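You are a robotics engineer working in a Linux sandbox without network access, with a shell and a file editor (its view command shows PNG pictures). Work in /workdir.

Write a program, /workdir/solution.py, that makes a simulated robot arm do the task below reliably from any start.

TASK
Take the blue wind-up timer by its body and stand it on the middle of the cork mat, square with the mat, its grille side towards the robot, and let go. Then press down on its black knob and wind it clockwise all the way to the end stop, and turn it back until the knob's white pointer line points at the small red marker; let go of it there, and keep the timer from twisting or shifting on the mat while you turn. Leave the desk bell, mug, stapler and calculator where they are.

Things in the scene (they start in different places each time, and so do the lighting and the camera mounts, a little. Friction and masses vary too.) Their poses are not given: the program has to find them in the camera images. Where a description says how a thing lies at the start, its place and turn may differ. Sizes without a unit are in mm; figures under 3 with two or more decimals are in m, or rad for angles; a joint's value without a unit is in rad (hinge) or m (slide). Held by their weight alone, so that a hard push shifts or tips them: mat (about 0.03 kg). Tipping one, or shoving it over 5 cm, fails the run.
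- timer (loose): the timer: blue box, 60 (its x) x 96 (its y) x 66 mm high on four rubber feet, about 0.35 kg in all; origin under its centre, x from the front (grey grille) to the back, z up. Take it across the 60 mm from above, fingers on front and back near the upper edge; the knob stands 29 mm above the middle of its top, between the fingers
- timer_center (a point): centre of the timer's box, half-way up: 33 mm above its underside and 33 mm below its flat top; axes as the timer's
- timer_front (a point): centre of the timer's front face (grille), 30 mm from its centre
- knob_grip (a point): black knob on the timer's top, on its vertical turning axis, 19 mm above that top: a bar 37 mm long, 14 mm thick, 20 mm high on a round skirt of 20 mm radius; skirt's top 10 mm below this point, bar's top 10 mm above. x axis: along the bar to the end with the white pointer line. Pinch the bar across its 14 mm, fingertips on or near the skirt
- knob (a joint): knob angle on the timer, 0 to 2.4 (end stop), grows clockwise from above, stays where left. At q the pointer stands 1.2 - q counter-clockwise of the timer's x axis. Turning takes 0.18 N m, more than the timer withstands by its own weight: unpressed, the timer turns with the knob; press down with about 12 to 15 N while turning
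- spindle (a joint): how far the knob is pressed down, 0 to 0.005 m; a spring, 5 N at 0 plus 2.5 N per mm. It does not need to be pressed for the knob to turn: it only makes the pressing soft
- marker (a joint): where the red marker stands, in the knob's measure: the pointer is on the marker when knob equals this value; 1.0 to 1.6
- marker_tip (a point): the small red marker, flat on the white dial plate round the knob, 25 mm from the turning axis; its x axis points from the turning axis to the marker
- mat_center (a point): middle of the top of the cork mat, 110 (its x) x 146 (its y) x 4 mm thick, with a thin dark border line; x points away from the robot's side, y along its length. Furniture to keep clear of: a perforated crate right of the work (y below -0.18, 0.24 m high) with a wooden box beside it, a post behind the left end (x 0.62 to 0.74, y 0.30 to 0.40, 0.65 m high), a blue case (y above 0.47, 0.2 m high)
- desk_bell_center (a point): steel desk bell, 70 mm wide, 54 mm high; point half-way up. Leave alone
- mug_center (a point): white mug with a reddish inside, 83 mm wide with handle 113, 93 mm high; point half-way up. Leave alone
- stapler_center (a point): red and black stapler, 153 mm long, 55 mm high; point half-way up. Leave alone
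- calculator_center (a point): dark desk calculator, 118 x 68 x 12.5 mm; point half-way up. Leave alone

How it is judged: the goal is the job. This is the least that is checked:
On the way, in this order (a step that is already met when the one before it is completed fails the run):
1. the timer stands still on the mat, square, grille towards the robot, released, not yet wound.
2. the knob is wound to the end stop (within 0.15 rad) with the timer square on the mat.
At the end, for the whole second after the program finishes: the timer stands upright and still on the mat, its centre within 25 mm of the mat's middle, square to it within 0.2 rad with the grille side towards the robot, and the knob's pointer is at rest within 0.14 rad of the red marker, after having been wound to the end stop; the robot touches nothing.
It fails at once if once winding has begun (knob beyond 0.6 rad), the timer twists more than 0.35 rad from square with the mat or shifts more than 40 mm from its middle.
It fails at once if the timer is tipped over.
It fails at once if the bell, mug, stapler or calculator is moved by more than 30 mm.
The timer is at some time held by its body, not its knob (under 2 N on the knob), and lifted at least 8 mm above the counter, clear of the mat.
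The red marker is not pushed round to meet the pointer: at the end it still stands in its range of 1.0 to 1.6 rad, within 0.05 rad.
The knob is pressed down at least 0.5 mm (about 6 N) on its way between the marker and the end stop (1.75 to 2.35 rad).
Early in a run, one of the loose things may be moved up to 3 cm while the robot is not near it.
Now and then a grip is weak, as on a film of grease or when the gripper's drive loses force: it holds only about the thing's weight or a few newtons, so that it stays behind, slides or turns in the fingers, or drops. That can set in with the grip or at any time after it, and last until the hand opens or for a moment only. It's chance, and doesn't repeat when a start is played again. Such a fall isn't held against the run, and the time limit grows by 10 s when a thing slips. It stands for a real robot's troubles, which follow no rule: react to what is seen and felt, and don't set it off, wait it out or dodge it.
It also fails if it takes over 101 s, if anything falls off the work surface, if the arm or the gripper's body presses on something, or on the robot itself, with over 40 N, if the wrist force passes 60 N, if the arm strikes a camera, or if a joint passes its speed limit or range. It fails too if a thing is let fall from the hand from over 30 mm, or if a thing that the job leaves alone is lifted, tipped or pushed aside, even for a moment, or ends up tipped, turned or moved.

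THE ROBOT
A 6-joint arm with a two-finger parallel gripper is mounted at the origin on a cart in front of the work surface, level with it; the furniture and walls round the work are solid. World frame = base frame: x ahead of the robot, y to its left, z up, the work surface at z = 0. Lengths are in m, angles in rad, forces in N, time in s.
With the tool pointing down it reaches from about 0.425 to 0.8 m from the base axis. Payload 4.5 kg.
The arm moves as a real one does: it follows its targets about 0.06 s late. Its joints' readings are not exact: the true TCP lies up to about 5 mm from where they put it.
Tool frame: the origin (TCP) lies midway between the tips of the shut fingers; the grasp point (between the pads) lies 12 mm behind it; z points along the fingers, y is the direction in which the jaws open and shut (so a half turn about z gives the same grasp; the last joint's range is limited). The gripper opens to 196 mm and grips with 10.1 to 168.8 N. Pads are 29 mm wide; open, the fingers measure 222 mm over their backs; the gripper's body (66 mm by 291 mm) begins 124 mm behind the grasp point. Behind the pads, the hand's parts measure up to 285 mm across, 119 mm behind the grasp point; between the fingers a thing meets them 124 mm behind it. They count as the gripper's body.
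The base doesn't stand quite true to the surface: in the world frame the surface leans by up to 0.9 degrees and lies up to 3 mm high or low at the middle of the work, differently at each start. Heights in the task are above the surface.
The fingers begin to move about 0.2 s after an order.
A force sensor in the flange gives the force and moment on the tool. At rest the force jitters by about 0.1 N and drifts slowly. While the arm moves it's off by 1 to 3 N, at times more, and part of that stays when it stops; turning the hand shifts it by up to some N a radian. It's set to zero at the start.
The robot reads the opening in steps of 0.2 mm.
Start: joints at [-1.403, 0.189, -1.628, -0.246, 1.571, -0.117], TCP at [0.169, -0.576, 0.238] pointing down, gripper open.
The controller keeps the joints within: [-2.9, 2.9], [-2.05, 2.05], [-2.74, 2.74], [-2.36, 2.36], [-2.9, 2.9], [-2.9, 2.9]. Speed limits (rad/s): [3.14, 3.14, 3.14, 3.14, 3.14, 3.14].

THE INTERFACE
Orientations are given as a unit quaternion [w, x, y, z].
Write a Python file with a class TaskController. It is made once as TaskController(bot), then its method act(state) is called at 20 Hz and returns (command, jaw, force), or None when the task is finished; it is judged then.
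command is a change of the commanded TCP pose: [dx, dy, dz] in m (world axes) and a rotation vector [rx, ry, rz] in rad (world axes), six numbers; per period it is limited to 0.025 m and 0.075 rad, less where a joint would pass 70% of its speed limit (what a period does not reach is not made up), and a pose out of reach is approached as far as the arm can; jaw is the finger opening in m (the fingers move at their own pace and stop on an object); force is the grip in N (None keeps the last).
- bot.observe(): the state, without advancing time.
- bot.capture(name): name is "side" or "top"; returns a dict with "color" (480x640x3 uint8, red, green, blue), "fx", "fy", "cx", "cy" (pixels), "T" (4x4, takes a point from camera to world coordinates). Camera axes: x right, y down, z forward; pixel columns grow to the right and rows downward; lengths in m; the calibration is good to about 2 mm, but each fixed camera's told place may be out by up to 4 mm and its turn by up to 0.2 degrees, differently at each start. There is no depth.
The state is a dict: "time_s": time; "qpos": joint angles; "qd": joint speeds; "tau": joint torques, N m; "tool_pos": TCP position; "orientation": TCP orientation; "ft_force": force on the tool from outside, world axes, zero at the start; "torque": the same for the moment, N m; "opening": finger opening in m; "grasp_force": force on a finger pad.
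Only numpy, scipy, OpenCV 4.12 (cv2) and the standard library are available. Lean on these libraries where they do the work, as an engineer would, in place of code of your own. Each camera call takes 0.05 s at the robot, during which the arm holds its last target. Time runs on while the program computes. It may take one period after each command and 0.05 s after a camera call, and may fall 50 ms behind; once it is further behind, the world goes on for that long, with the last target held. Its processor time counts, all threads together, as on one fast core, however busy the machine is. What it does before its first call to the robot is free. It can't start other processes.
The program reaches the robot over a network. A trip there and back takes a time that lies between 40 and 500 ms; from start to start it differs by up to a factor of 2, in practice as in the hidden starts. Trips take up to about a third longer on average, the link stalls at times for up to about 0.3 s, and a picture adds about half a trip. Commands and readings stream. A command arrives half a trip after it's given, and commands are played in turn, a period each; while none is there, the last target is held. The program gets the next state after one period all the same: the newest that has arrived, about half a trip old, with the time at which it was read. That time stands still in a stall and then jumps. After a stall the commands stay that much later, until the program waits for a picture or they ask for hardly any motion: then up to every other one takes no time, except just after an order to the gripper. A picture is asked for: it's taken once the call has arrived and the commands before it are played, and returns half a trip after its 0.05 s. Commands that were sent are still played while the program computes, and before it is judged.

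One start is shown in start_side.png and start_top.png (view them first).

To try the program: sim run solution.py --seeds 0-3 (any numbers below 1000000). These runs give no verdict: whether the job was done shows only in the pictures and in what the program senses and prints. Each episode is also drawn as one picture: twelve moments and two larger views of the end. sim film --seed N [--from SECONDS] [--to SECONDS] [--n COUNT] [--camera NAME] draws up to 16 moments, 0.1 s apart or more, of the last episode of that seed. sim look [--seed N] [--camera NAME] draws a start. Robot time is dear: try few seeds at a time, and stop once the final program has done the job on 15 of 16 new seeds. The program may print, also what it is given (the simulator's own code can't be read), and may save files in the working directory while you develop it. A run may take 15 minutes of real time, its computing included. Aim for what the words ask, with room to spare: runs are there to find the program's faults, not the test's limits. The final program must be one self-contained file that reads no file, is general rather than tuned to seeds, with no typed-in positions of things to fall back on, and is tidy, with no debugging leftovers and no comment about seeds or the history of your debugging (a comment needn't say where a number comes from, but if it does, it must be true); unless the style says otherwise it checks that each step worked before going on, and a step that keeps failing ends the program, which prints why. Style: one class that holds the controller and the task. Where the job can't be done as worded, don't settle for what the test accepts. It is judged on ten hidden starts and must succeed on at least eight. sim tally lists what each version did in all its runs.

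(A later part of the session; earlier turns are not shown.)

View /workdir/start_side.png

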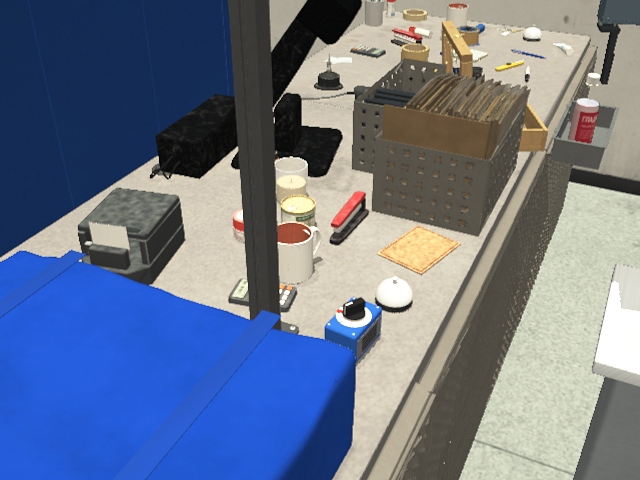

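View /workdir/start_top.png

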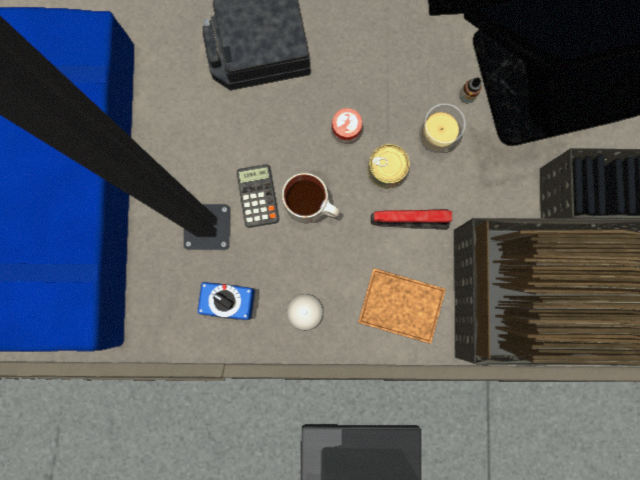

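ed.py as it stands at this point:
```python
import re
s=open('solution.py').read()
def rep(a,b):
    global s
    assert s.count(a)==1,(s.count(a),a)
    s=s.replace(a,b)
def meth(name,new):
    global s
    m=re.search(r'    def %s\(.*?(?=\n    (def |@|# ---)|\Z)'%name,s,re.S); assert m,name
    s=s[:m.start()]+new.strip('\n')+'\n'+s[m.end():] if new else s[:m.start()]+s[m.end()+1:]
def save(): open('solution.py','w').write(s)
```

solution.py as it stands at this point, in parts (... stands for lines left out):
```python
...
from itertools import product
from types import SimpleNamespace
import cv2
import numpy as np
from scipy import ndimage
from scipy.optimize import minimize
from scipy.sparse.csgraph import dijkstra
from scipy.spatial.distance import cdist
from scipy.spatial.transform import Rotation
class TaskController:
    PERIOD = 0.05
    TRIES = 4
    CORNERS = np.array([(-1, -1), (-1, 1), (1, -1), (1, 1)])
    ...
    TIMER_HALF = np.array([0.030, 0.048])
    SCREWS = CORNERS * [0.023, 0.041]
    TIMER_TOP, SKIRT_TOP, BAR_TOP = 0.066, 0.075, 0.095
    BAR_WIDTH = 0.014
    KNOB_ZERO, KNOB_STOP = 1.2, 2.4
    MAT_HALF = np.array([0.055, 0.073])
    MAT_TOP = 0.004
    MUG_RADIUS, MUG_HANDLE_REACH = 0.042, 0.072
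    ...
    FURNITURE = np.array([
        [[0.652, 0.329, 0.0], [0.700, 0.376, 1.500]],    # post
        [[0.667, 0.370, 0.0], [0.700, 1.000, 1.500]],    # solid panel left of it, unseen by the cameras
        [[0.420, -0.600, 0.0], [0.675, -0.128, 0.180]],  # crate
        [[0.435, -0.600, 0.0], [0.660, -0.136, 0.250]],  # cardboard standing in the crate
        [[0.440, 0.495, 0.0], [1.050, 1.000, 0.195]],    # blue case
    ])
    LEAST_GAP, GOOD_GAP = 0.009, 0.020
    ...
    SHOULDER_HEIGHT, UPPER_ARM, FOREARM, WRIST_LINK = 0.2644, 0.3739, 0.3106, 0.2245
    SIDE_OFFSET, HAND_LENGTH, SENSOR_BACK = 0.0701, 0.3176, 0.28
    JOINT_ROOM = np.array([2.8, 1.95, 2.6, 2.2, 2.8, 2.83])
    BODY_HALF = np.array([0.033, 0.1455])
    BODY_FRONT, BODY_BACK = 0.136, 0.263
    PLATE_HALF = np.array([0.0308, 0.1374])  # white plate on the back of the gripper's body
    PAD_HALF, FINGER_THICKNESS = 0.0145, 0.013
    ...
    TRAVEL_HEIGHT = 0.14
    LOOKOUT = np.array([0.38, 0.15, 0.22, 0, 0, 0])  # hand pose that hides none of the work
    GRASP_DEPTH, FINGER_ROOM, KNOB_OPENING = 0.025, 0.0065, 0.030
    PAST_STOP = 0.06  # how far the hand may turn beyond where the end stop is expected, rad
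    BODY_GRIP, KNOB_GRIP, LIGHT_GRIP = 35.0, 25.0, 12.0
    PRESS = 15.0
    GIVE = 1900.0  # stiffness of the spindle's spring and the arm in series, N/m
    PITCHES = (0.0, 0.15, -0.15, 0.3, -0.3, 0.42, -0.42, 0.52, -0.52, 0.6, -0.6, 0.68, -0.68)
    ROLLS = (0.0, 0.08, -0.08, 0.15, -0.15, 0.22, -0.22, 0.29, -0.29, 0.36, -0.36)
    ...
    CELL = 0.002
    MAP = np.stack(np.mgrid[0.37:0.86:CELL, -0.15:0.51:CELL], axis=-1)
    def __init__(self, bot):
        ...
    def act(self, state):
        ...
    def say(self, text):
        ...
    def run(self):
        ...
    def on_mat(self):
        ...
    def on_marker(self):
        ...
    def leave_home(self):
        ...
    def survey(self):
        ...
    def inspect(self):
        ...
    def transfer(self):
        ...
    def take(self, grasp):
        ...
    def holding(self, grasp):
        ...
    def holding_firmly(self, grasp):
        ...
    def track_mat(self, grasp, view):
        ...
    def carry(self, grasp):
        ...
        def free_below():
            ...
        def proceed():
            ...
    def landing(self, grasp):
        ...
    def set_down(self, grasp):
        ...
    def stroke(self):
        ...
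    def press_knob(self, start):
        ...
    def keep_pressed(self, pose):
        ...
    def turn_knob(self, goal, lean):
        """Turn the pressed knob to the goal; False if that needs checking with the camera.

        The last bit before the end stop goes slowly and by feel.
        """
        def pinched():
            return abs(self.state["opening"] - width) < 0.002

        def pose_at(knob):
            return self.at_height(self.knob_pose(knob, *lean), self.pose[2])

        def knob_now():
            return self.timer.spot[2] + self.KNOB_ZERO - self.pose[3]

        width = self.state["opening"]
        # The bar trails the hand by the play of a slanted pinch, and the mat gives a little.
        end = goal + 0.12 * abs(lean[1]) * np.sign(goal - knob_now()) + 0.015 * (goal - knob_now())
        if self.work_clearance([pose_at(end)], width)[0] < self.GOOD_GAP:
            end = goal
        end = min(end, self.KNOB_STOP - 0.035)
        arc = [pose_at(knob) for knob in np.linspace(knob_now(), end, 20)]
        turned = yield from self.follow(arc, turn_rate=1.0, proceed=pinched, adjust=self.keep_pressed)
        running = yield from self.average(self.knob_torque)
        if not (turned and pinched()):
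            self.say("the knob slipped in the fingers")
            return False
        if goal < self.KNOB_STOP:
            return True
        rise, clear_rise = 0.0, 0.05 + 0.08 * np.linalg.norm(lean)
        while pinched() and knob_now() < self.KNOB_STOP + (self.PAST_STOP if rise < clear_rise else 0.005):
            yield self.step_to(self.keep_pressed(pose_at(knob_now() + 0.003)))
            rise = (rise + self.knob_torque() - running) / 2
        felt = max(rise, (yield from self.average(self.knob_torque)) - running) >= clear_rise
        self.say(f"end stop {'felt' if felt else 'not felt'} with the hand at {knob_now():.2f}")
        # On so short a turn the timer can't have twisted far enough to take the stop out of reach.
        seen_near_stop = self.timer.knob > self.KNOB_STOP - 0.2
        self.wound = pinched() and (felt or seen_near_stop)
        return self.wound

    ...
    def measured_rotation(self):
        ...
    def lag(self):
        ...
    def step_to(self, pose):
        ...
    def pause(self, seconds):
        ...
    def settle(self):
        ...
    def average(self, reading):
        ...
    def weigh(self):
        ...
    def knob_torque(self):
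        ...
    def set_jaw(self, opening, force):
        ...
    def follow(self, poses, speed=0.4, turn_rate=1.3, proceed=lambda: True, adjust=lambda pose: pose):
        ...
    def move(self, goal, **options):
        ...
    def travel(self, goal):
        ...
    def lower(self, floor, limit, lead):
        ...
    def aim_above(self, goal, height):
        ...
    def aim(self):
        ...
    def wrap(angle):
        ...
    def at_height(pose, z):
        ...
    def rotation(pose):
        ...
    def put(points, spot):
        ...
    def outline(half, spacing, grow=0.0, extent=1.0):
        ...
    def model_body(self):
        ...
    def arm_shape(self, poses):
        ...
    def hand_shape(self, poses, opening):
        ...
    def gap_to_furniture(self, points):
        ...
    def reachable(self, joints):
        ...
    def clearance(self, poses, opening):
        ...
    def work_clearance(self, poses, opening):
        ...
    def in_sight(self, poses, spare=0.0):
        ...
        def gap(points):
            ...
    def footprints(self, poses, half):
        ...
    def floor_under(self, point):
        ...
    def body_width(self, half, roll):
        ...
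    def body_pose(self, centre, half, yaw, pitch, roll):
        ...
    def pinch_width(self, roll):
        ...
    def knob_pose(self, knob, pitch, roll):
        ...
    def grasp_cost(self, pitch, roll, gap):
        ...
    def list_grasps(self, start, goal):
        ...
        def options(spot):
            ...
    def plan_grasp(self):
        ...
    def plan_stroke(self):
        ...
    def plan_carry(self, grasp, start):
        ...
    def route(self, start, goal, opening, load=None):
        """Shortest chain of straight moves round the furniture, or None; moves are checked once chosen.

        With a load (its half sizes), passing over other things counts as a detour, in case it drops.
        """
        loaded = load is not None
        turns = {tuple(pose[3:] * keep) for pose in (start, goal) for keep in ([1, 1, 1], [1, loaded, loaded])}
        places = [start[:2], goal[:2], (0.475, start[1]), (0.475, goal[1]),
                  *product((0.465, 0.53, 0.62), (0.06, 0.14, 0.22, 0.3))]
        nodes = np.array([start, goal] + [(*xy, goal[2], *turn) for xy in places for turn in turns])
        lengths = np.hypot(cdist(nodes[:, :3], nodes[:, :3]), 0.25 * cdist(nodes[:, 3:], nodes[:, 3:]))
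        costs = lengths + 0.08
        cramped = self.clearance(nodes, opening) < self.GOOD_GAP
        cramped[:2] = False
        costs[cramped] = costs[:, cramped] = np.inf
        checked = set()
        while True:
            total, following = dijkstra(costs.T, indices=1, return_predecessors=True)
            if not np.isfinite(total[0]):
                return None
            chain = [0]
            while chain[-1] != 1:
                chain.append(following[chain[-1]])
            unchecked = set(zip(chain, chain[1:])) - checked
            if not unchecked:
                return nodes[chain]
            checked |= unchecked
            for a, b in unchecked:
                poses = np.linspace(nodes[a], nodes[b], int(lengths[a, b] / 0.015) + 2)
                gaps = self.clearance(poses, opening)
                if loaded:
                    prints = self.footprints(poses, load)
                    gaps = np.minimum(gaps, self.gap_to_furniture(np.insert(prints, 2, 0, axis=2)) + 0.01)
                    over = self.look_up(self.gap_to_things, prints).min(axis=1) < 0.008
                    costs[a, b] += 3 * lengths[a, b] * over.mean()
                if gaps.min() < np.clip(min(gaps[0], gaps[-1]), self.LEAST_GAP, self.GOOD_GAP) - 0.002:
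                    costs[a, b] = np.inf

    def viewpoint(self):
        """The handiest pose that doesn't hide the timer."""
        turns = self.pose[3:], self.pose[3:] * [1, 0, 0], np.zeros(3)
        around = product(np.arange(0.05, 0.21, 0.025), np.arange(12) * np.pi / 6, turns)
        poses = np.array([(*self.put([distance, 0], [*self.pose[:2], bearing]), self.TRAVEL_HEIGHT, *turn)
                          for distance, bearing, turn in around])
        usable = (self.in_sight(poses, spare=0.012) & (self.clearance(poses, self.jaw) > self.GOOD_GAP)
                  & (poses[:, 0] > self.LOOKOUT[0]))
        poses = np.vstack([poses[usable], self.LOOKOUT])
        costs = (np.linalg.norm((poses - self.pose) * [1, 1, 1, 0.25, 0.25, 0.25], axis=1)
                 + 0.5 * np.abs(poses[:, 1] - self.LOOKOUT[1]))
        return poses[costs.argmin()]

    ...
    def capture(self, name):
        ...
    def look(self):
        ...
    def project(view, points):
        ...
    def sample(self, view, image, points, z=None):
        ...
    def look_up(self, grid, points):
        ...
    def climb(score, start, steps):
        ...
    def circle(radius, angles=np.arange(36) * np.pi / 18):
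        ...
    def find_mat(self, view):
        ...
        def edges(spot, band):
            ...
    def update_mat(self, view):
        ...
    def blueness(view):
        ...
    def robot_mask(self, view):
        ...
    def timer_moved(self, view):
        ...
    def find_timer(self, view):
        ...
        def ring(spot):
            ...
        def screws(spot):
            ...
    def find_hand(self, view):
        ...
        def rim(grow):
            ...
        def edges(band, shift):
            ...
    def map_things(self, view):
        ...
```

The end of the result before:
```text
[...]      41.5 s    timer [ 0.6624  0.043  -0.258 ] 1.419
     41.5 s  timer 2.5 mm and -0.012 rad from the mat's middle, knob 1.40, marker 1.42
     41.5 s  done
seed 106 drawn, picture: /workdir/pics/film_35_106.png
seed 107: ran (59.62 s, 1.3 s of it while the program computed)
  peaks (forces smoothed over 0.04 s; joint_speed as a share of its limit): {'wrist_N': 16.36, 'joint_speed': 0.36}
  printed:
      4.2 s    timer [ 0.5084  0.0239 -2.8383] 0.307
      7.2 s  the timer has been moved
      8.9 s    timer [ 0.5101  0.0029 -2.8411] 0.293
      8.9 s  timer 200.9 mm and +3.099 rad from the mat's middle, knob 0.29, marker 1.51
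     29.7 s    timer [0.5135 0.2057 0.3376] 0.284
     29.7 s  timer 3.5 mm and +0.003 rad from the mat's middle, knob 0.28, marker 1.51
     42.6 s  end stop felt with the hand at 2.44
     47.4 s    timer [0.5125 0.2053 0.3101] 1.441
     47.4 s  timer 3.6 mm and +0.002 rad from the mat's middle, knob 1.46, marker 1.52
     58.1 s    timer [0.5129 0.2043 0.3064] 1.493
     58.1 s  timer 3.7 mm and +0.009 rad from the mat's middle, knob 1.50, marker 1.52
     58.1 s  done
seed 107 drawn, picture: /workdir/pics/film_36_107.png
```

```bash
cd /workdir; cat > e8.py <<'E'
from ed import *
rep('''        end = goal + 0.12 * abs(lean[1]) * np.sign(goal - knob_now()) + 0.015 * (goal - knob_now())
''','''        play = 0.12 * abs(lean[1])
        end = goal + play * np.sign(goal - knob_now()) + 0.015 * (goal - knob_now())
''')
rep('''        # On so short a turn''','''        if felt:
            self.timer.spot[2] -= max(knob_now() - play - self.KNOB_STOP, 0)  # the timer turned the rest
        # On so short a turn''')
rep("                if gaps.min() < np.clip(min(gaps[0], gaps[-1]), self.LEAST_GAP, self.GOOD_GAP) - 0.002:","""                needed = min(gaps[0], np.clip(gaps[-1], self.LEAST_GAP, self.GOOD_GAP))
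                if gaps.min() < max(needed - 0.002, 0.003):""")
rep('''        turns = {tuple(pose[3:] * keep) for pose in (start, goal) for keep in ([1, 1, 1], [1, loaded, loaded])}
''','''        turns = {tuple(start[3:]), tuple(goal[3:])}
        if not loaded:
            turns |= {(start[3], 0, 0), (goal[3], 0, 0)}
''')
rep("        return poses[costs.argmin()]\n","""        ways = (self.route(self.pose, pose, self.jaw) for pose in poses[costs.argsort()[:self.TRIES]])
        return next((way[-1] for way in ways if way is not None), self.LOOKOUT)
""")
save()
E
python3 e8.py; sed -i 's/k=G.way;/k=G.way;/' pt.py; OMP_NUM_THREADS=1 python3 pt.py > pt.txt; grep -c FAIL pt.txt
(cat solution.py; sed "s/SEED/9/" tail.txt; cat <<'E'
_D=TaskController
class TaskController(_D):
    n=0;k=0
    def act(s,st):
        w=s.L[-1][4] if s.L else ''
        if s.n>=0:
            s.n+='carry' in w
            if s.n>50:
                st=dict(st,grasp_force=min(st['grasp_force'],15))
                if w.startswith('inspect'): s.n=-1
        s.k+='turn_knob' in w
        if 30<s.k<36 and 'turn_knob' in w: st=dict(st,opening=.02)
        return super().act(st)
E
) > dev.py; sim run dev.py --seeds 9 | grep -vE "s    (mat|hand|moved)"; sed -n '440,900p' solution.py
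```

```text
12
seed 9: ran (70.42 s, 1.62 s of it while the program computed)
  peaks (forces smoothed over 0.04 s; joint_speed as a share of its limit): {'wrist_N': 31.73, 'joint_speed': 0.47}
  printed:
      4.0 s    timer None None
      4.7 s    timer [ 0.531   0.4084 -1.4897] 0.284
     15.3 s  the timer is slipping
     22.1 s    timer [0.4656 0.15   0.256 ] 0.346
     22.1 s  timer 158.6 mm and -0.036 rad from the mat's middle, knob 0.35, marker 1.43
     39.7 s    timer [0.5961 0.0596 0.2871] 0.347
     39.7 s  timer 0.4 mm and -0.006 rad from the mat's middle, knob 0.35, marker 1.42
     49.5 s  the knob slipped in the fingers
     52.6 s    timer [0.5949 0.0604 0.28  ] 1.318
     52.6 s  timer 1.0 mm and +0.005 rad from the mat's middle, knob 1.32, marker 1.42
     63.8 s  end stop felt with the hand at 2.44
     68.9 s    timer [0.5955 0.0616 0.2591] 1.434
     68.9 s  timer 0.5 mm and -0.008 rad from the mat's middle, knob 1.44, marker 1.43
     68.9 s  done
seed 9 drawn, picture: /workdir/pics/film_37_9.png
1 run
            yield from self.move(pose)

    def lower(self, floor, limit, lead):
        """Go down to the floor height; True if the force rose by the limit first.

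        The command never leads the measured height by more than `lead`, which bounds the overshoot
        whatever the network's delay.
        """
        self.unloaded = yield from self.weigh()
        rest = self.lag()[2]
        while self.pose[2] > floor:
            if self.state["ft_force"][2] - self.unloaded > limit:
                yield self.step_to(self.at_height(self.pose, self.pose[2] + 0.9 * (rest - self.lag()[2])))
                return True
            step = np.clip(lead - (rest - self.lag()[2]), 0.00005, lead / 4)
            yield self.step_to(self.at_height(self.pose, max(self.pose[2] - step, floor)))
        return (yield from self.weigh()) - self.unloaded > limit

    def aim_above(self, goal, height):
        yield from self.travel(self.at_height(goal, self.TRAVEL_HEIGHT))
        yield from self.move(self.at_height(goal, height))
        return (yield from self.aim())

    def aim(self):
        """Measure where the hand really is and move it to where it should be; returns the picture."""
        goal = self.pose.copy()
        yield from self.settle()
        view = self.capture("top")
        offset = self.find_hand(view)
        if offset is not None:
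            self.offset = offset
        self.pose[:2] -= self.lag()[:2]
        yield from self.move(goal)
        return view

    # ------------------------------------------------------------------ geometry

    @staticmethod
    def wrap(angle):
        return (angle + np.pi) % (2 * np.pi) - np.pi

    @staticmethod
    def at_height(pose, z):
        return np.r_[pose[:2], z, pose[3:]]

    @staticmethod
    def rotation(pose):
        angles = np.asarray(pose)[..., [3, 5, 4]]
        return Rotation.from_euler("ZXY", angles) * Rotation.from_rotvec([np.pi, 0, 0])

    @staticmethod
    def put(points, spot):
        """Points given in a spot's own axes, in the world."""
        c, s = np.cos(spot[2]), np.sin(spot[2])
        return np.asarray(points) @ [[c, s], [-s, c]] + spot[:2]

    @staticmethod
    def outline(half, spacing, grow=0.0, extent=1.0):
        """Points along the sides of a centred rectangle, the sides pushed outwards by `grow`."""
        along_x, along_y = (extent * np.linspace(-h, h, int(2 * h / spacing) + 2) for h in half)
        return np.array([(x, side * (half[1] + grow)) for side in (-1, 1) for x in along_x]
                        + [(side * (half[0] + grow), y) for side in (-1, 1) for y in along_y])

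    def model_body(self):
        """Points on the edges of the gripper's body, in the tool frame."""
        rim, corners = self.outline(self.BODY_HALF, 0.015), self.CORNERS * self.BODY_HALF
        layers = zip([rim] + [corners] * 7 + [rim], np.linspace(self.BODY_FRONT, self.BODY_BACK, 9))
        return np.array([(x, y, -back) for points, back in layers for x, y in points])

    def arm_shape(self, poses):
        """Joint angles for hand poses, and points on the axes of the wrist and forearm."""
        rotation = self.rotation(poses)
        along = rotation.apply([0, 0, 1])
        wrist = poses[:, :3] - self.HAND_LENGTH * along
        radius = np.hypot(wrist[:, 0], wrist[:, 1])
        q1 = np.arctan2(wrist[:, 1], wrist[:, 0]) - np.arcsin(self.SIDE_OFFSET / radius)
        base = Rotation.from_euler("z", q1[:, None])
        dip, twist, spin = (base.inv() * rotation * Rotation.from_rotvec([np.pi, 0, 0])).as_euler("YXZ").T
        out = np.sqrt(radius ** 2 - self.SIDE_OFFSET ** 2) - self.WRIST_LINK * np.cos(dip)
        up = wrist[:, 2] - self.SHOULDER_HEIGHT + self.WRIST_LINK * np.sin(dip)
        a, b = self.UPPER_ARM, self.FOREARM
        bend = np.arccos(np.clip((out ** 2 + up ** 2 - a * a - b * b) / (2 * a * b), -1, 1))
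        q2 = np.arctan2(out, up) - np.arctan2(b * np.sin(bend), a + b * np.cos(bend))
        q6 = q1 - poses[:, 3] + self.wrap(poses[:, 3] - q1 - spin)
        joints = np.c_[q1, q2, -bend, dip + np.pi / 2 - q2 - bend, twist + np.pi / 2, q6]
        side = np.full_like(out, self.SIDE_OFFSET)
        knuckle = base.apply(np.c_[out, side, up + self.SHOULDER_HEIGHT])
        elbow = base.apply(np.c_[a * np.sin(q2), side, a * np.cos(q2) + self.SHOULDER_HEIGHT])
        axes = np.concatenate([np.linspace(wrist + 0.05 * along, wrist - 0.04 * along, 3),
                               np.linspace(wrist, knuckle, 7), np.linspace(knuckle, elbow, 6)])
        return joints, axes.swapaxes(0, 1)

    def hand_shape(self, poses, opening):
        """World points on the edges of the gripper's body and then of its fingers, one row per pose."""
        corners = self.CORNERS * [self.PAD_HALF, opening / 2 + self.FINGER_THICKNESS]
        fingers = [(x, y, -back) for x, y in corners for back in np.linspace(0, self.BODY_FRONT, 6)]
        points = np.vstack([self.body_points, fingers])
        return points @ self.rotation(poses).as_matrix().swapaxes(1, 2) + poses[:, None, :3]

    def gap_to_furniture(self, points):
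        """Least distance to the furniture of each row of points."""
        outside = (points - np.clip(points, *box) for box in self.FURNITURE)
        return np.sqrt(np.min([np.einsum("ijk,ijk->ij", d, d).min(axis=1) for d in outside], axis=0))

    def reachable(self, joints):
        return (np.abs(joints) < self.JOINT_ROOM).all(axis=1) & (joints[:, 2] < -0.3)

    def clearance(self, poses, opening):
        """Gap between robot and furniture for each pose; zero where the arm can't take the pose."""
        poses = np.asarray(poses, float)
        joints, axes = self.arm_shape(poses)
        gap = np.minimum(self.gap_to_furniture(self.hand_shape(poses, opening)),
                         self.gap_to_furniture(axes) - 0.04)
        return gap * self.reachable(joints)

    def work_clearance(self, poses, opening):
        """Clearance of poses that the hand must also be able to leave straight upwards."""
        above = np.array(poses)
        above[:, 2] = self.TRAVEL_HEIGHT
        return self.clearance(poses, opening) * self.reachable(self.arm_shape(above)[0])

    def in_sight(self, poses, spare=0.0):
        """For each pose, whether the robot leaves the top camera a view of the timer."""
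        def gap(points):
            scale = (eye[2] - self.TIMER_TOP) / (eye[2] - points[..., 2:])
            cast = eye[:2] + (points[..., :2] - eye[:2]) * scale
            local = np.abs(self.put(cast - spot[:2], [0, 0, -spot[2]]))
            return np.linalg.norm(np.maximum(local - self.TIMER_HALF, 0), axis=2).min(axis=1)

        eye, spot = self.views["top"]["T"][:3, 3], self.timer.spot
        return ((gap(self.hand_shape(poses, self.jaw)) > 0.005 + spare)
                & (gap(self.arm_shape(poses)[1]) > 0.06 + spare))

    def footprints(self, poses, half):
        """Outline on the counter of a rectangle centred in the hand, one row per pose."""
        rim = self.outline(half, 0.02)
        return np.array([self.put(rim, pose[[0, 1, 3]]) for pose in poses])

    def floor_under(self, point):
        """Height of what a thing at this point stands on."""
        local = self.put(point[:2] - self.mat[:2], [0, 0, -self.mat[2]])
        return self.MAT_TOP * (np.abs(local) < self.MAT_HALF).all()

    def body_width(self, half, roll):
        """Opening at which the fingers meet the timer, given its half sizes along the hand's x and y."""
        return 2 * half[1] * np.cos(roll) + self.GRASP_DEPTH * np.sin(abs(roll))

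    def body_pose(self, centre, half, yaw, pitch, roll):
        """Grasp of the upright timer, with the contacts above its centre of mass.

        A rolled hand holds it between the lowest edge or corner of one finger and the other's pad.
        """
        reach = self.body_width(half, roll) / 2
        along = -0.012 * (np.sign(pitch) if roll else np.sin(pitch))
        aside = np.sign(roll) * (reach * np.cos(roll) - half[1])
        height = self.floor_under(centre) + self.TIMER_TOP - self.GRASP_DEPTH + reach * np.sin(abs(roll))
        return np.r_[self.put([along, aside], [*centre[:2], yaw]), height, yaw, pitch, roll]

    def pinch_width(self, roll):
        """Opening at which the fingers, standing on the skirt, meet the bar."""
        slant = np.sin(abs(roll))
        height = self.BAR_TOP - self.SKIRT_TOP - self.FINGER_THICKNESS * slant
        return self.BAR_WIDTH * np.cos(roll) + height * slant

    def knob_pose(self, knob, pitch, roll):
        """Pinch of the bar at a knob angle, with the lowest fingertip corner on the skirt."""
        half = self.pinch_width(roll) / 2
        aside = np.sign(roll) * (half * np.cos(roll) - self.BAR_WIDTH / 2)
        raised = self.PAD_HALF * np.sin(abs(pitch)) + (half + self.FINGER_THICKNESS) * np.sin(abs(roll))
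        x, y, yaw = self.timer.spot + [0, 0, self.KNOB_ZERO - knob]
        return np.array([x - aside * np.sin(yaw), y + aside * np.cos(yaw),
                         self.MAT_TOP + self.SKIRT_TOP + raised, yaw, pitch, roll])

    # ------------------------------------------------------------------ planning

    def grasp_cost(self, pitch, roll, gap):
        """Prefer an upright hand, pitch to roll, and room to spare."""
        tight = np.maximum(self.GOOD_GAP - gap, 0) / (self.GOOD_GAP - self.LEAST_GAP)
        return np.where(gap < self.LEAST_GAP, np.inf, 1 + 2 * pitch ** 2 + 6 * abs(roll) + 2 * tight ** 2)

    def list_grasps(self, start, goal):
        """Grasps that suit both spots with one lean, which keeps the timer upright; best first.

        The fingers go on front and back; on the two ends only where something is in the way.
        """
        def options(spot):
            yaw = self.wrap(spot[2] + side)
            poses = np.array([self.body_pose(spot, half, y, *lean) for lean in leans
                              for y in (yaw, yaw - np.copysign(2 * np.pi, yaw))])
            gaps = self.work_clearance(poses, 2 * (half[1] + self.FINGER_ROOM))
            return poses.reshape(-1, 2, 6), gaps.reshape(-1, 2)

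        leans = [(pitch, roll) for pitch, roll in product(self.PITCHES, self.ROLLS) if abs(roll) < 0.3]
        grasps = []
        for side, on_ends in ((np.pi / 2, False), (-np.pi / 2, False), (0, True), (np.pi, True)):
            half = self.TIMER_HALF if on_ends else self.TIMER_HALF[::-1]
            (picks, pick_gaps), (places, place_gaps) = options(start), options(goal)
            gaps = np.minimum(pick_gaps[:, :, None], place_gaps[:, None, :])
            backs = half[1] + self.FINGER_ROOM + self.FINGER_THICKNESS
            tips = self.footprints(picks[:, 0], [self.PAD_HALF, backs])
            crowded = self.look_up(self.gap_to_things, tips).min(axis=1) < 0.001
            for k, i, j in np.argwhere(gaps >= self.LEAST_GAP):
                (pitch, roll), pick, place = leans[k], picks[k, i], places[k, j]
                turn = abs(pick[3] - place[3]) + 0.7 * abs(place[3] - self.KNOB_ZERO)
                cost = (self.grasp_cost(pitch, roll, gaps[k, i, j]) + 0.1 * turn
                        + 2.5 * on_ends + 2.5 * bool(pitch and roll) + 5 * crowded[k])
                grasps.append(SimpleNamespace(cost=cost, half=half, pick=pick, place=place, goal=goal,
                                              opening=self.body_width(half, roll) + 2 * self.FINGER_ROOM))
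        return sorted(grasps, key=lambda grasp: grasp.cost)

    def plan_grasp(self):
        """The best grasp with a way to the mat; failing that, one that turns the timer to allow one."""
        spot = self.timer.spot
        for turn in (0, 0.6, -0.6, 1.2, -1.2):
            turned = spot + [0, 0, turn]
            grasps = self.list_grasps(turned, self.mat)
            if grasps and turn:
                grasps = self.list_grasps(spot, turned)
            for grasp in grasps[:8]:
                above = self.at_height(grasp.pick, self.TRAVEL_HEIGHT)
                if self.route(self.pose, above, grasp.opening) is not None:
                    grasp.way, grasp.to_mat = self.plan_carry(grasp, grasp.pick), not turn
                    if grasp.way is not None:
                        return grasp
        raise RuntimeError("the furniture leaves the hand no room to bring the timer to the mat")

    def plan_stroke(self):
        """Split the turning that is left into the cheapest grasps; the first one's lean and goals."""
        ends = [self.timer.knob] + [self.KNOB_STOP + self.PAST_STOP] * (not self.wound) + [self.timer.marker]
        knobs = np.concatenate([ends[:1]] + [np.linspace(a, b, int(abs(b - a) / 0.1) + 2)[1:]
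                                             for a, b in zip(ends, ends[1:])])
        leans = np.array(list(product(self.PITCHES, self.ROLLS)))
        gaps = np.array([self.work_clearance([self.knob_pose(k, *lean) for k in knobs], self.KNOB_OPENING)
                         for lean in leans])
        costs = np.full((len(knobs), len(knobs), len(leans)), np.inf)
        for i, knob in enumerate(knobs[:-1]):
            least = np.minimum.accumulate(gaps[:, i:], axis=1)[:, 1:]
            near_stop = 1.65 < knob < self.KNOB_STOP  # the knob should stay pressed here
            costs[i, i + 1:] = self.grasp_cost(*leans.T, least.T) + 2 * near_stop
        total, following = dijkstra(costs.min(axis=2).T, indices=len(knobs) - 1, return_predecessors=True)
        if not np.isfinite(total[0]):
            raise RuntimeError("the furniture leaves the hand no room to turn the knob")
        last = following[0]
        passes_stop = not self.wound and knobs.argmax() < last
        return leans[costs[0, last].argmin()], [self.KNOB_STOP] * int(passes_stop) + [knobs[last]]

    def plan_carry(self, grasp, start):
        """Poses that take the timer to the mat above bell and stapler, and above the mug if near it."""
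        level = grasp.pick[2]
        way = self.route(self.at_height(start, level + 0.08), self.at_height(grasp.place, level + 0.08),
                         2 * grasp.half[1], grasp.half)
        if way is None:
            return None
        poses = np.linspace(way[:-1], way[1:], 25).reshape(-1, 6)
        if self.look_up(self.gap_to_mug, self.footprints(poses, grasp.half)).min() < 0.035:
            way[:, 2] = level + 0.12
        return list(way)

    def route(self, start, goal, opening, load=None):
        """Shortest chain of straight moves round the furniture, or None; moves are checked once chosen.

        With a load (its half sizes), passing over other things counts as a detour, in case it drops.
        """
        loaded = load is not None
        turns = {tuple(start[3:]), tuple(goal[3:])}
        if not loaded:
            turns |= {(start[3], 0, 0), (goal[3], 0, 0)}
        places = [start[:2], goal[:2], (0.475, start[1]), (0.475, goal[1]),
                  *product((0.465, 0.53, 0.62), (0.06, 0.14, 0.22, 0.3))]
        nodes = np.array([start, goal] + [(*xy, goal[2], *turn) for xy in places for turn in turns])
        lengths = np.hypot(cdist(nodes[:, :3], nodes[:, :3]), 0.25 * cdist(nodes[:, 3:], nodes[:, 3:]))
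        costs = lengths + 0.08
        cramped = self.clearance(nodes, opening) < self.GOOD_GAP
        cramped[:2] = False
        costs[cramped] = costs[:, cramped] = np.inf
        checked = set()
        while True:
            total, following = dijkstra(costs.T, indices=1, return_predecessors=True)
            if not np.isfinite(total[0]):
                return None
            chain = [0]
            while chain[-1] != 1:
                chain.append(following[chain[-1]])
            unchecked = set(zip(chain, chain[1:])) - checked
            if not unchecked:
                return nodes[chain]
            checked |= unchecked
            for a, b in unchecked:
                poses = np.linspace(nodes[a], nodes[b], int(lengths[a, b] / 0.015) + 2)
                gaps = self.clearance(poses, opening)
                if loaded:
                    prints = self.footprints(poses, load)
                    gaps = np.minimum(gaps, self.gap_to_furniture(np.insert(prints, 2, 0, axis=2)) + 0.01)
                    over = self.look_up(self.gap_to_things, prints).min(axis=1) < 0.008
                    costs[a, b] += 3 * lengths[a, b] * over.mean()
                needed = min(gaps[0], np.clip(gaps[-1], self.LEAST_GAP, self.GOOD_GAP))
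                if gaps.min() < max(needed - 0.002, 0.003):
                    costs[a, b] = np.inf

    def viewpoint(self):
        """The handiest pose that doesn't hide the timer."""
        turns = self.pose[3:], self.pose[3:] * [1, 0, 0], np.zeros(3)
        around = product(np.arange(0.05, 0.21, 0.025), np.arange(12) * np.pi / 6, turns)
        poses = np.array([(*self.put([distance, 0], [*self.pose[:2], bearing]), self.TRAVEL_HEIGHT, *turn)
                          for distance, bearing, turn in around])
        usable = (self.in_sight(poses, spare=0.012) & (self.clearance(poses, self.jaw) > self.GOOD_GAP)
                  & (poses[:, 0] > self.LOOKOUT[0]))
        poses = np.vstack([poses[usable], self.LOOKOUT])
        costs = (np.linalg.norm((poses - self.pose) * [1, 1, 1, 0.25, 0.25, 0.25], axis=1)
                 + 0.5 * np.abs(poses[:, 1] - self.LOOKOUT[1]))
        ways = (self.route(self.pose, pose, self.jaw) for pose in poses[costs.argsort()[:self.TRIES]])
        return next((way[-1] for way in ways if way is not None), self.LOOKOUT)

    # ------------------------------------------------------------------ vision

    def capture(self, name):
        view = self.bot.capture(name)
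        self.state = self.bot.observe()
        return dict(view, color=np.float32(view["color"]), name=name,
                    pose=self.pose.copy(), opening=self.state["opening"])

    def look(self):
        """Take and keep a picture with each camera; returns the top one."""
        self.views = {name: self.capture(name) for name in ("side", "top")}
        return self.views["top"]

    @staticmethod
    def project(view, points):
        """Pixel columns and rows of world points."""
        local = (points - view["T"][:3, 3]) @ view["T"][:3, :3]
        return local[..., :2] / local[..., 2:] * [view["fx"], view["fy"]] + [view["cx"], view["cy"]]

    def sample(self, view, image, points, z=None):
        """Values of a one-channel image at world points, or at xy points of height z."""
        if z is not None:
            points = np.insert(points, 2, z, axis=-1)
        pixels = np.moveaxis(self.project(view, points), -1, 0)[::-1]
        return ndimage.map_coordinates(image, pixels, order=1, mode="nearest")

    def look_up(self, grid, points):
        cells = np.moveaxis((points - self.MAP[0, 0]) / self.CELL, -1, 0)
        return ndimage.map_coordinates(grid, cells, order=1, mode="nearest")

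    @staticmethod
    def climb(score, start, steps):
        """The nearest maximum of a score, searched with the given first steps."""
        simplex = np.vstack([start, start + np.diag(steps)])
        options = {"initial_simplex": simplex, "xatol": 1e-4, "fatol": np.inf, "maxfev": 120}
        return minimize(lambda x: -score(x), start, method="Nelder-Mead", options=options).x

    @staticmethod
    def circle(radius, angles=np.arange(36) * np.pi / 18):
        return np.multiply.outer(radius, np.stack([np.cos(angles), np.sin(angles)], axis=-1))

    def find_mat(self, view):
        """The mat's spot, from the edges of its orange; None if too little of them shows."""
        def edges(spot, band):
            inside, outside = self.sample(view, cork, self.put(band, spot), self.MAT_TOP)
            return inside - outside

        red, green, blue = cv2.split(view["color"])
        warmth = (red - blue) / (red + blue + 20)
        counter = np.median(self.sample(view, warmth, self.MAP, 0.0))
        cork = np.clip((warmth - counter - 0.04) / 0.12, 0, 1) * (green > 0.5 * red) * (red > 60)
        flat = self.sample(view, cork, self.MAP, self.MAT_TOP)
        cells = np.stack(np.mgrid[-50:51, -50:51], axis=-1) * self.CELL
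        guesses = []
        for yaw in np.arange(-0.6, 0.61, 0.15):
            beyond = (np.abs(self.put(cells, [0, 0, -yaw])) - self.MAT_HALF).max(axis=-1)
            kernel = np.select([beyond < -0.02, beyond < 0, beyond < 0.01], [0.2, 1, -1])
            match = cv2.filter2D(flat, -1, kernel, borderType=cv2.BORDER_CONSTANT)
            guesses.append((match.max(), *self.MAP.reshape(-1, 2)[match.argmax()], yaw))
        spot = np.array(max(guesses)[1:])
        for reach in (0.004, 0.0015):
            band = np.array([self.outline(self.MAT_HALF, 0.003, grow, 0.92) for grow in (-reach, reach)])
            spot = self.climb(lambda s: edges(s, band).mean(), spot, [reach, reach, 10 * reach])
        band = np.array([self.outline(self.MAT_HALF, 0.003, grow, 0.92) for grow in (-0.003, 0.003)])
        return spot if np.mean(edges(spot, band) > 0.4) > 0.58 else None

    def update_mat(self, view):
        mat = self.find_mat(view)
        if mat is not None:
            self.mat = mat

    @staticmethod
    def blueness(view):
        """1 on the timer's blue, lit or shaded, and 0 on anything grey, black or warm."""
        red, _, blue = cv2.split(cv2.blur(view["color"], (3, 3)))
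        return np.clip(((blue - red) / (blue + red + 60) - 0.12) / 0.18, 0, 1)

    def robot_mask(self, view):
        """Generous mask of the pixels that hand and wrist cover."""
        mask = np.zeros(view["color"].shape[:2], np.uint8)
        pose = view["pose"][None]
        hand = np.int32(self.project(view, self.hand_shape(pose, view["opening"])[0]))
        for part in np.split(hand, [len(self.body_points)]):
            cv2.fillConvexPoly(mask, cv2.convexHull(part), 1)
        cv2.polylines(mask, np.int32(self.project(view, self.arm_shape(pose)[1])), False, 1, 60)
        return cv2.dilate(mask, np.ones((11, 11))) > 0

    def timer_moved(self, view):
        """Whether blue has come or gone round the timer since it was measured, the robot apart."""
        before = self.views[view["name"]]
        change = self.blueness(view) - self.blueness(before)
        changed = (change > 0.8) & ~self.robot_mask(before) | (change < -0.8) & ~self.robot_mask(view)
        pixels = np.argwhere(ndimage.binary_opening(changed, np.ones((2, 2))))[:, ::-1]
        centre = self.project(view, np.r_[self.timer.spot[:2], self.TIMER_TOP / 2])
        return np.sum(np.linalg.norm(pixels - centre, axis=1) < 55) > 12

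    def find_timer(self, view):
        """The timer's spot and its knob and marker angles; None unless its whole top shows."""
        def ring(spot):
            inner, outer = self.sample(view, white, self.put(dial_edge, spot), top)
            return np.mean(inner - outer)

        def screws(spot):
            values = self.sample(view, white, self.put(screw_points, spot), top)
            return values[:, 0].mean(axis=1) - values[:, 1].mean(axis=1)

        red, green, blue = cv2.split(view["color"])
        white = np.log(red + 20)  # dial, marker and screws are bright in red; body and knob are not

        # Roughly: a bright ring round a dark disc, with blue outside it.
        radius = np.hypot(*np.mgrid[-25:26, -25:26]) * self.CELL
        disc, dial, around = (np.float32((radius >= a) & (radius < b))
                              for a, b in ((0, 0.017), (0.022, 0.029), (0.032, 0.046)))
        flat_white = self.sample(view, white, self.MAP, self.TIMER_TOP)
        flat_body = self.sample(view, self.blueness(view), self.MAP, self.TIMER_TOP)
        match = (cv2.filter2D(flat_white, -1, dial / dial.sum() - disc / disc.sum())
                 * cv2.filter2D(flat_body, -1, around / around.sum()))
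        centre = self.MAP.reshape(-1, 2)[match.argmax()]
        floor = self.floor_under(centre)
        top = floor + self.TIMER_TOP

        # Exactly: the dial's rim and the four screws. The marker tells back from front.
        redness = np.maximum((red - np.maximum(green, blue)) / (red + 20) - 0.15, 0)
        angles = np.arange(-np.pi, np.pi, 0.02)
        track = self.circle(np.linspace(0.023, 0.028, 4), angles)
        back = angles[self.sample(view, redness, centre + track, top).mean(axis=0).argmax()]
        dial_edge = self.circle(np.array([0.0285, 0.0315]), np.r_[0.8:2.35:0.1, -2.34:-0.79:0.1])
        screw_points = self.SCREWS[:, None, None] + self.circle(np.array([0.001, 0.0045]))[:, ::3]
        spot = max((np.r_[centre, back + turn] for turn in np.arange(-0.5, 0.7, 0.04)),
                   key=lambda s: screws(s).mean())
        spot = self.climb(lambda s: screws(s).mean() + 0.5 * ring(s), spot, [0.001, 0.001, 0.02])
        spot[2] = self.wrap(spot[2])
        knobs = np.arange(-0.3, 2.7, 0.01)
        track = self.circle(np.linspace(0.023, 0.028, 4), self.KNOB_ZERO - knobs)
        marker = self.sample(view, redness, self.put(track, spot), top + 0.001).mean(axis=0)

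        # The pointer: a bright line with dark on both sides, on the bar's top.
        line = np.stack(np.meshgrid(np.linspace(0.006, 0.016, 8), [0, -0.004, 0.004]), axis=-1)
        lines = np.array([self.put(line, spot + [0, 0, self.KNOB_ZERO - knob]) for knob in knobs])
        values = self.sample(view, red, lines, floor + self.BAR_TOP)
        pointer = (values[:, 0] - values[:, 1:].max(axis=1)).mean(axis=1)
        if screws(spot).min() < 0.15 or marker.max() < 0.1 or pointer.max() < 20:
            return None
        knob, marker = (np.average(knobs, weights=np.maximum(profile - 0.5 * profile.max(), 0))
                        for profile in (pointer, marker))
        return SimpleNamespace(spot=spot, knob=knob, marker=marker)

    def find_hand(self, view):
```

```bash
cd /workdir; sed 's/^        if screws(spot).min() < 0.15/        self.quality=screws(spot).min(),marker.max(),pointer.max();self.dbg=centre,spot,match\n&/' solution.py > soldbg.py
cat > d9.py <<'E'
import pickle,numpy as np,cv2,glob
from soldbg import TaskController as C
L,V=pickle.load(open('data/run_9.pkl','rb'));c=C(None);o=[]
for st,v in V[:2]:
    v=dict(v,color=v['color'].astype('f4'));c.update_mat(v);print(c.find_timer(v),c.quality,c.dbg[:2])
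    m=c.dbg[2];o.append(np.hstack([v['color'][...,::-1],cv2.resize(cv2.cvtColor(np.clip(m/m.max(),0,1)[::-1,::-1]*255,8),(640,480))]))
cv2.imwrite('z.png',np.vstack(o).astype('u1'))
E
python3 d9.py
```

View /workdir/z.png

```text
None (np.float32(0.019089699), np.float32(0.0), np.float32(2.7974517)) (array([0.588, 0.508]), array([ 0.59068272,  0.50786101, -2.57670434]))
namespace(spot=array([ 0.53104226,  0.40836661, -1.48966615]), knob=np.float64(0.284339684728784), marker=np.float64(1.4272963030443138)) (np.float32(0.7575474), np.float32(0.49397618), np.float32(138.91206)) (array([0.53, 0.41]), array([ 0.53104226,  0.40836661, -1.48966615]))
```

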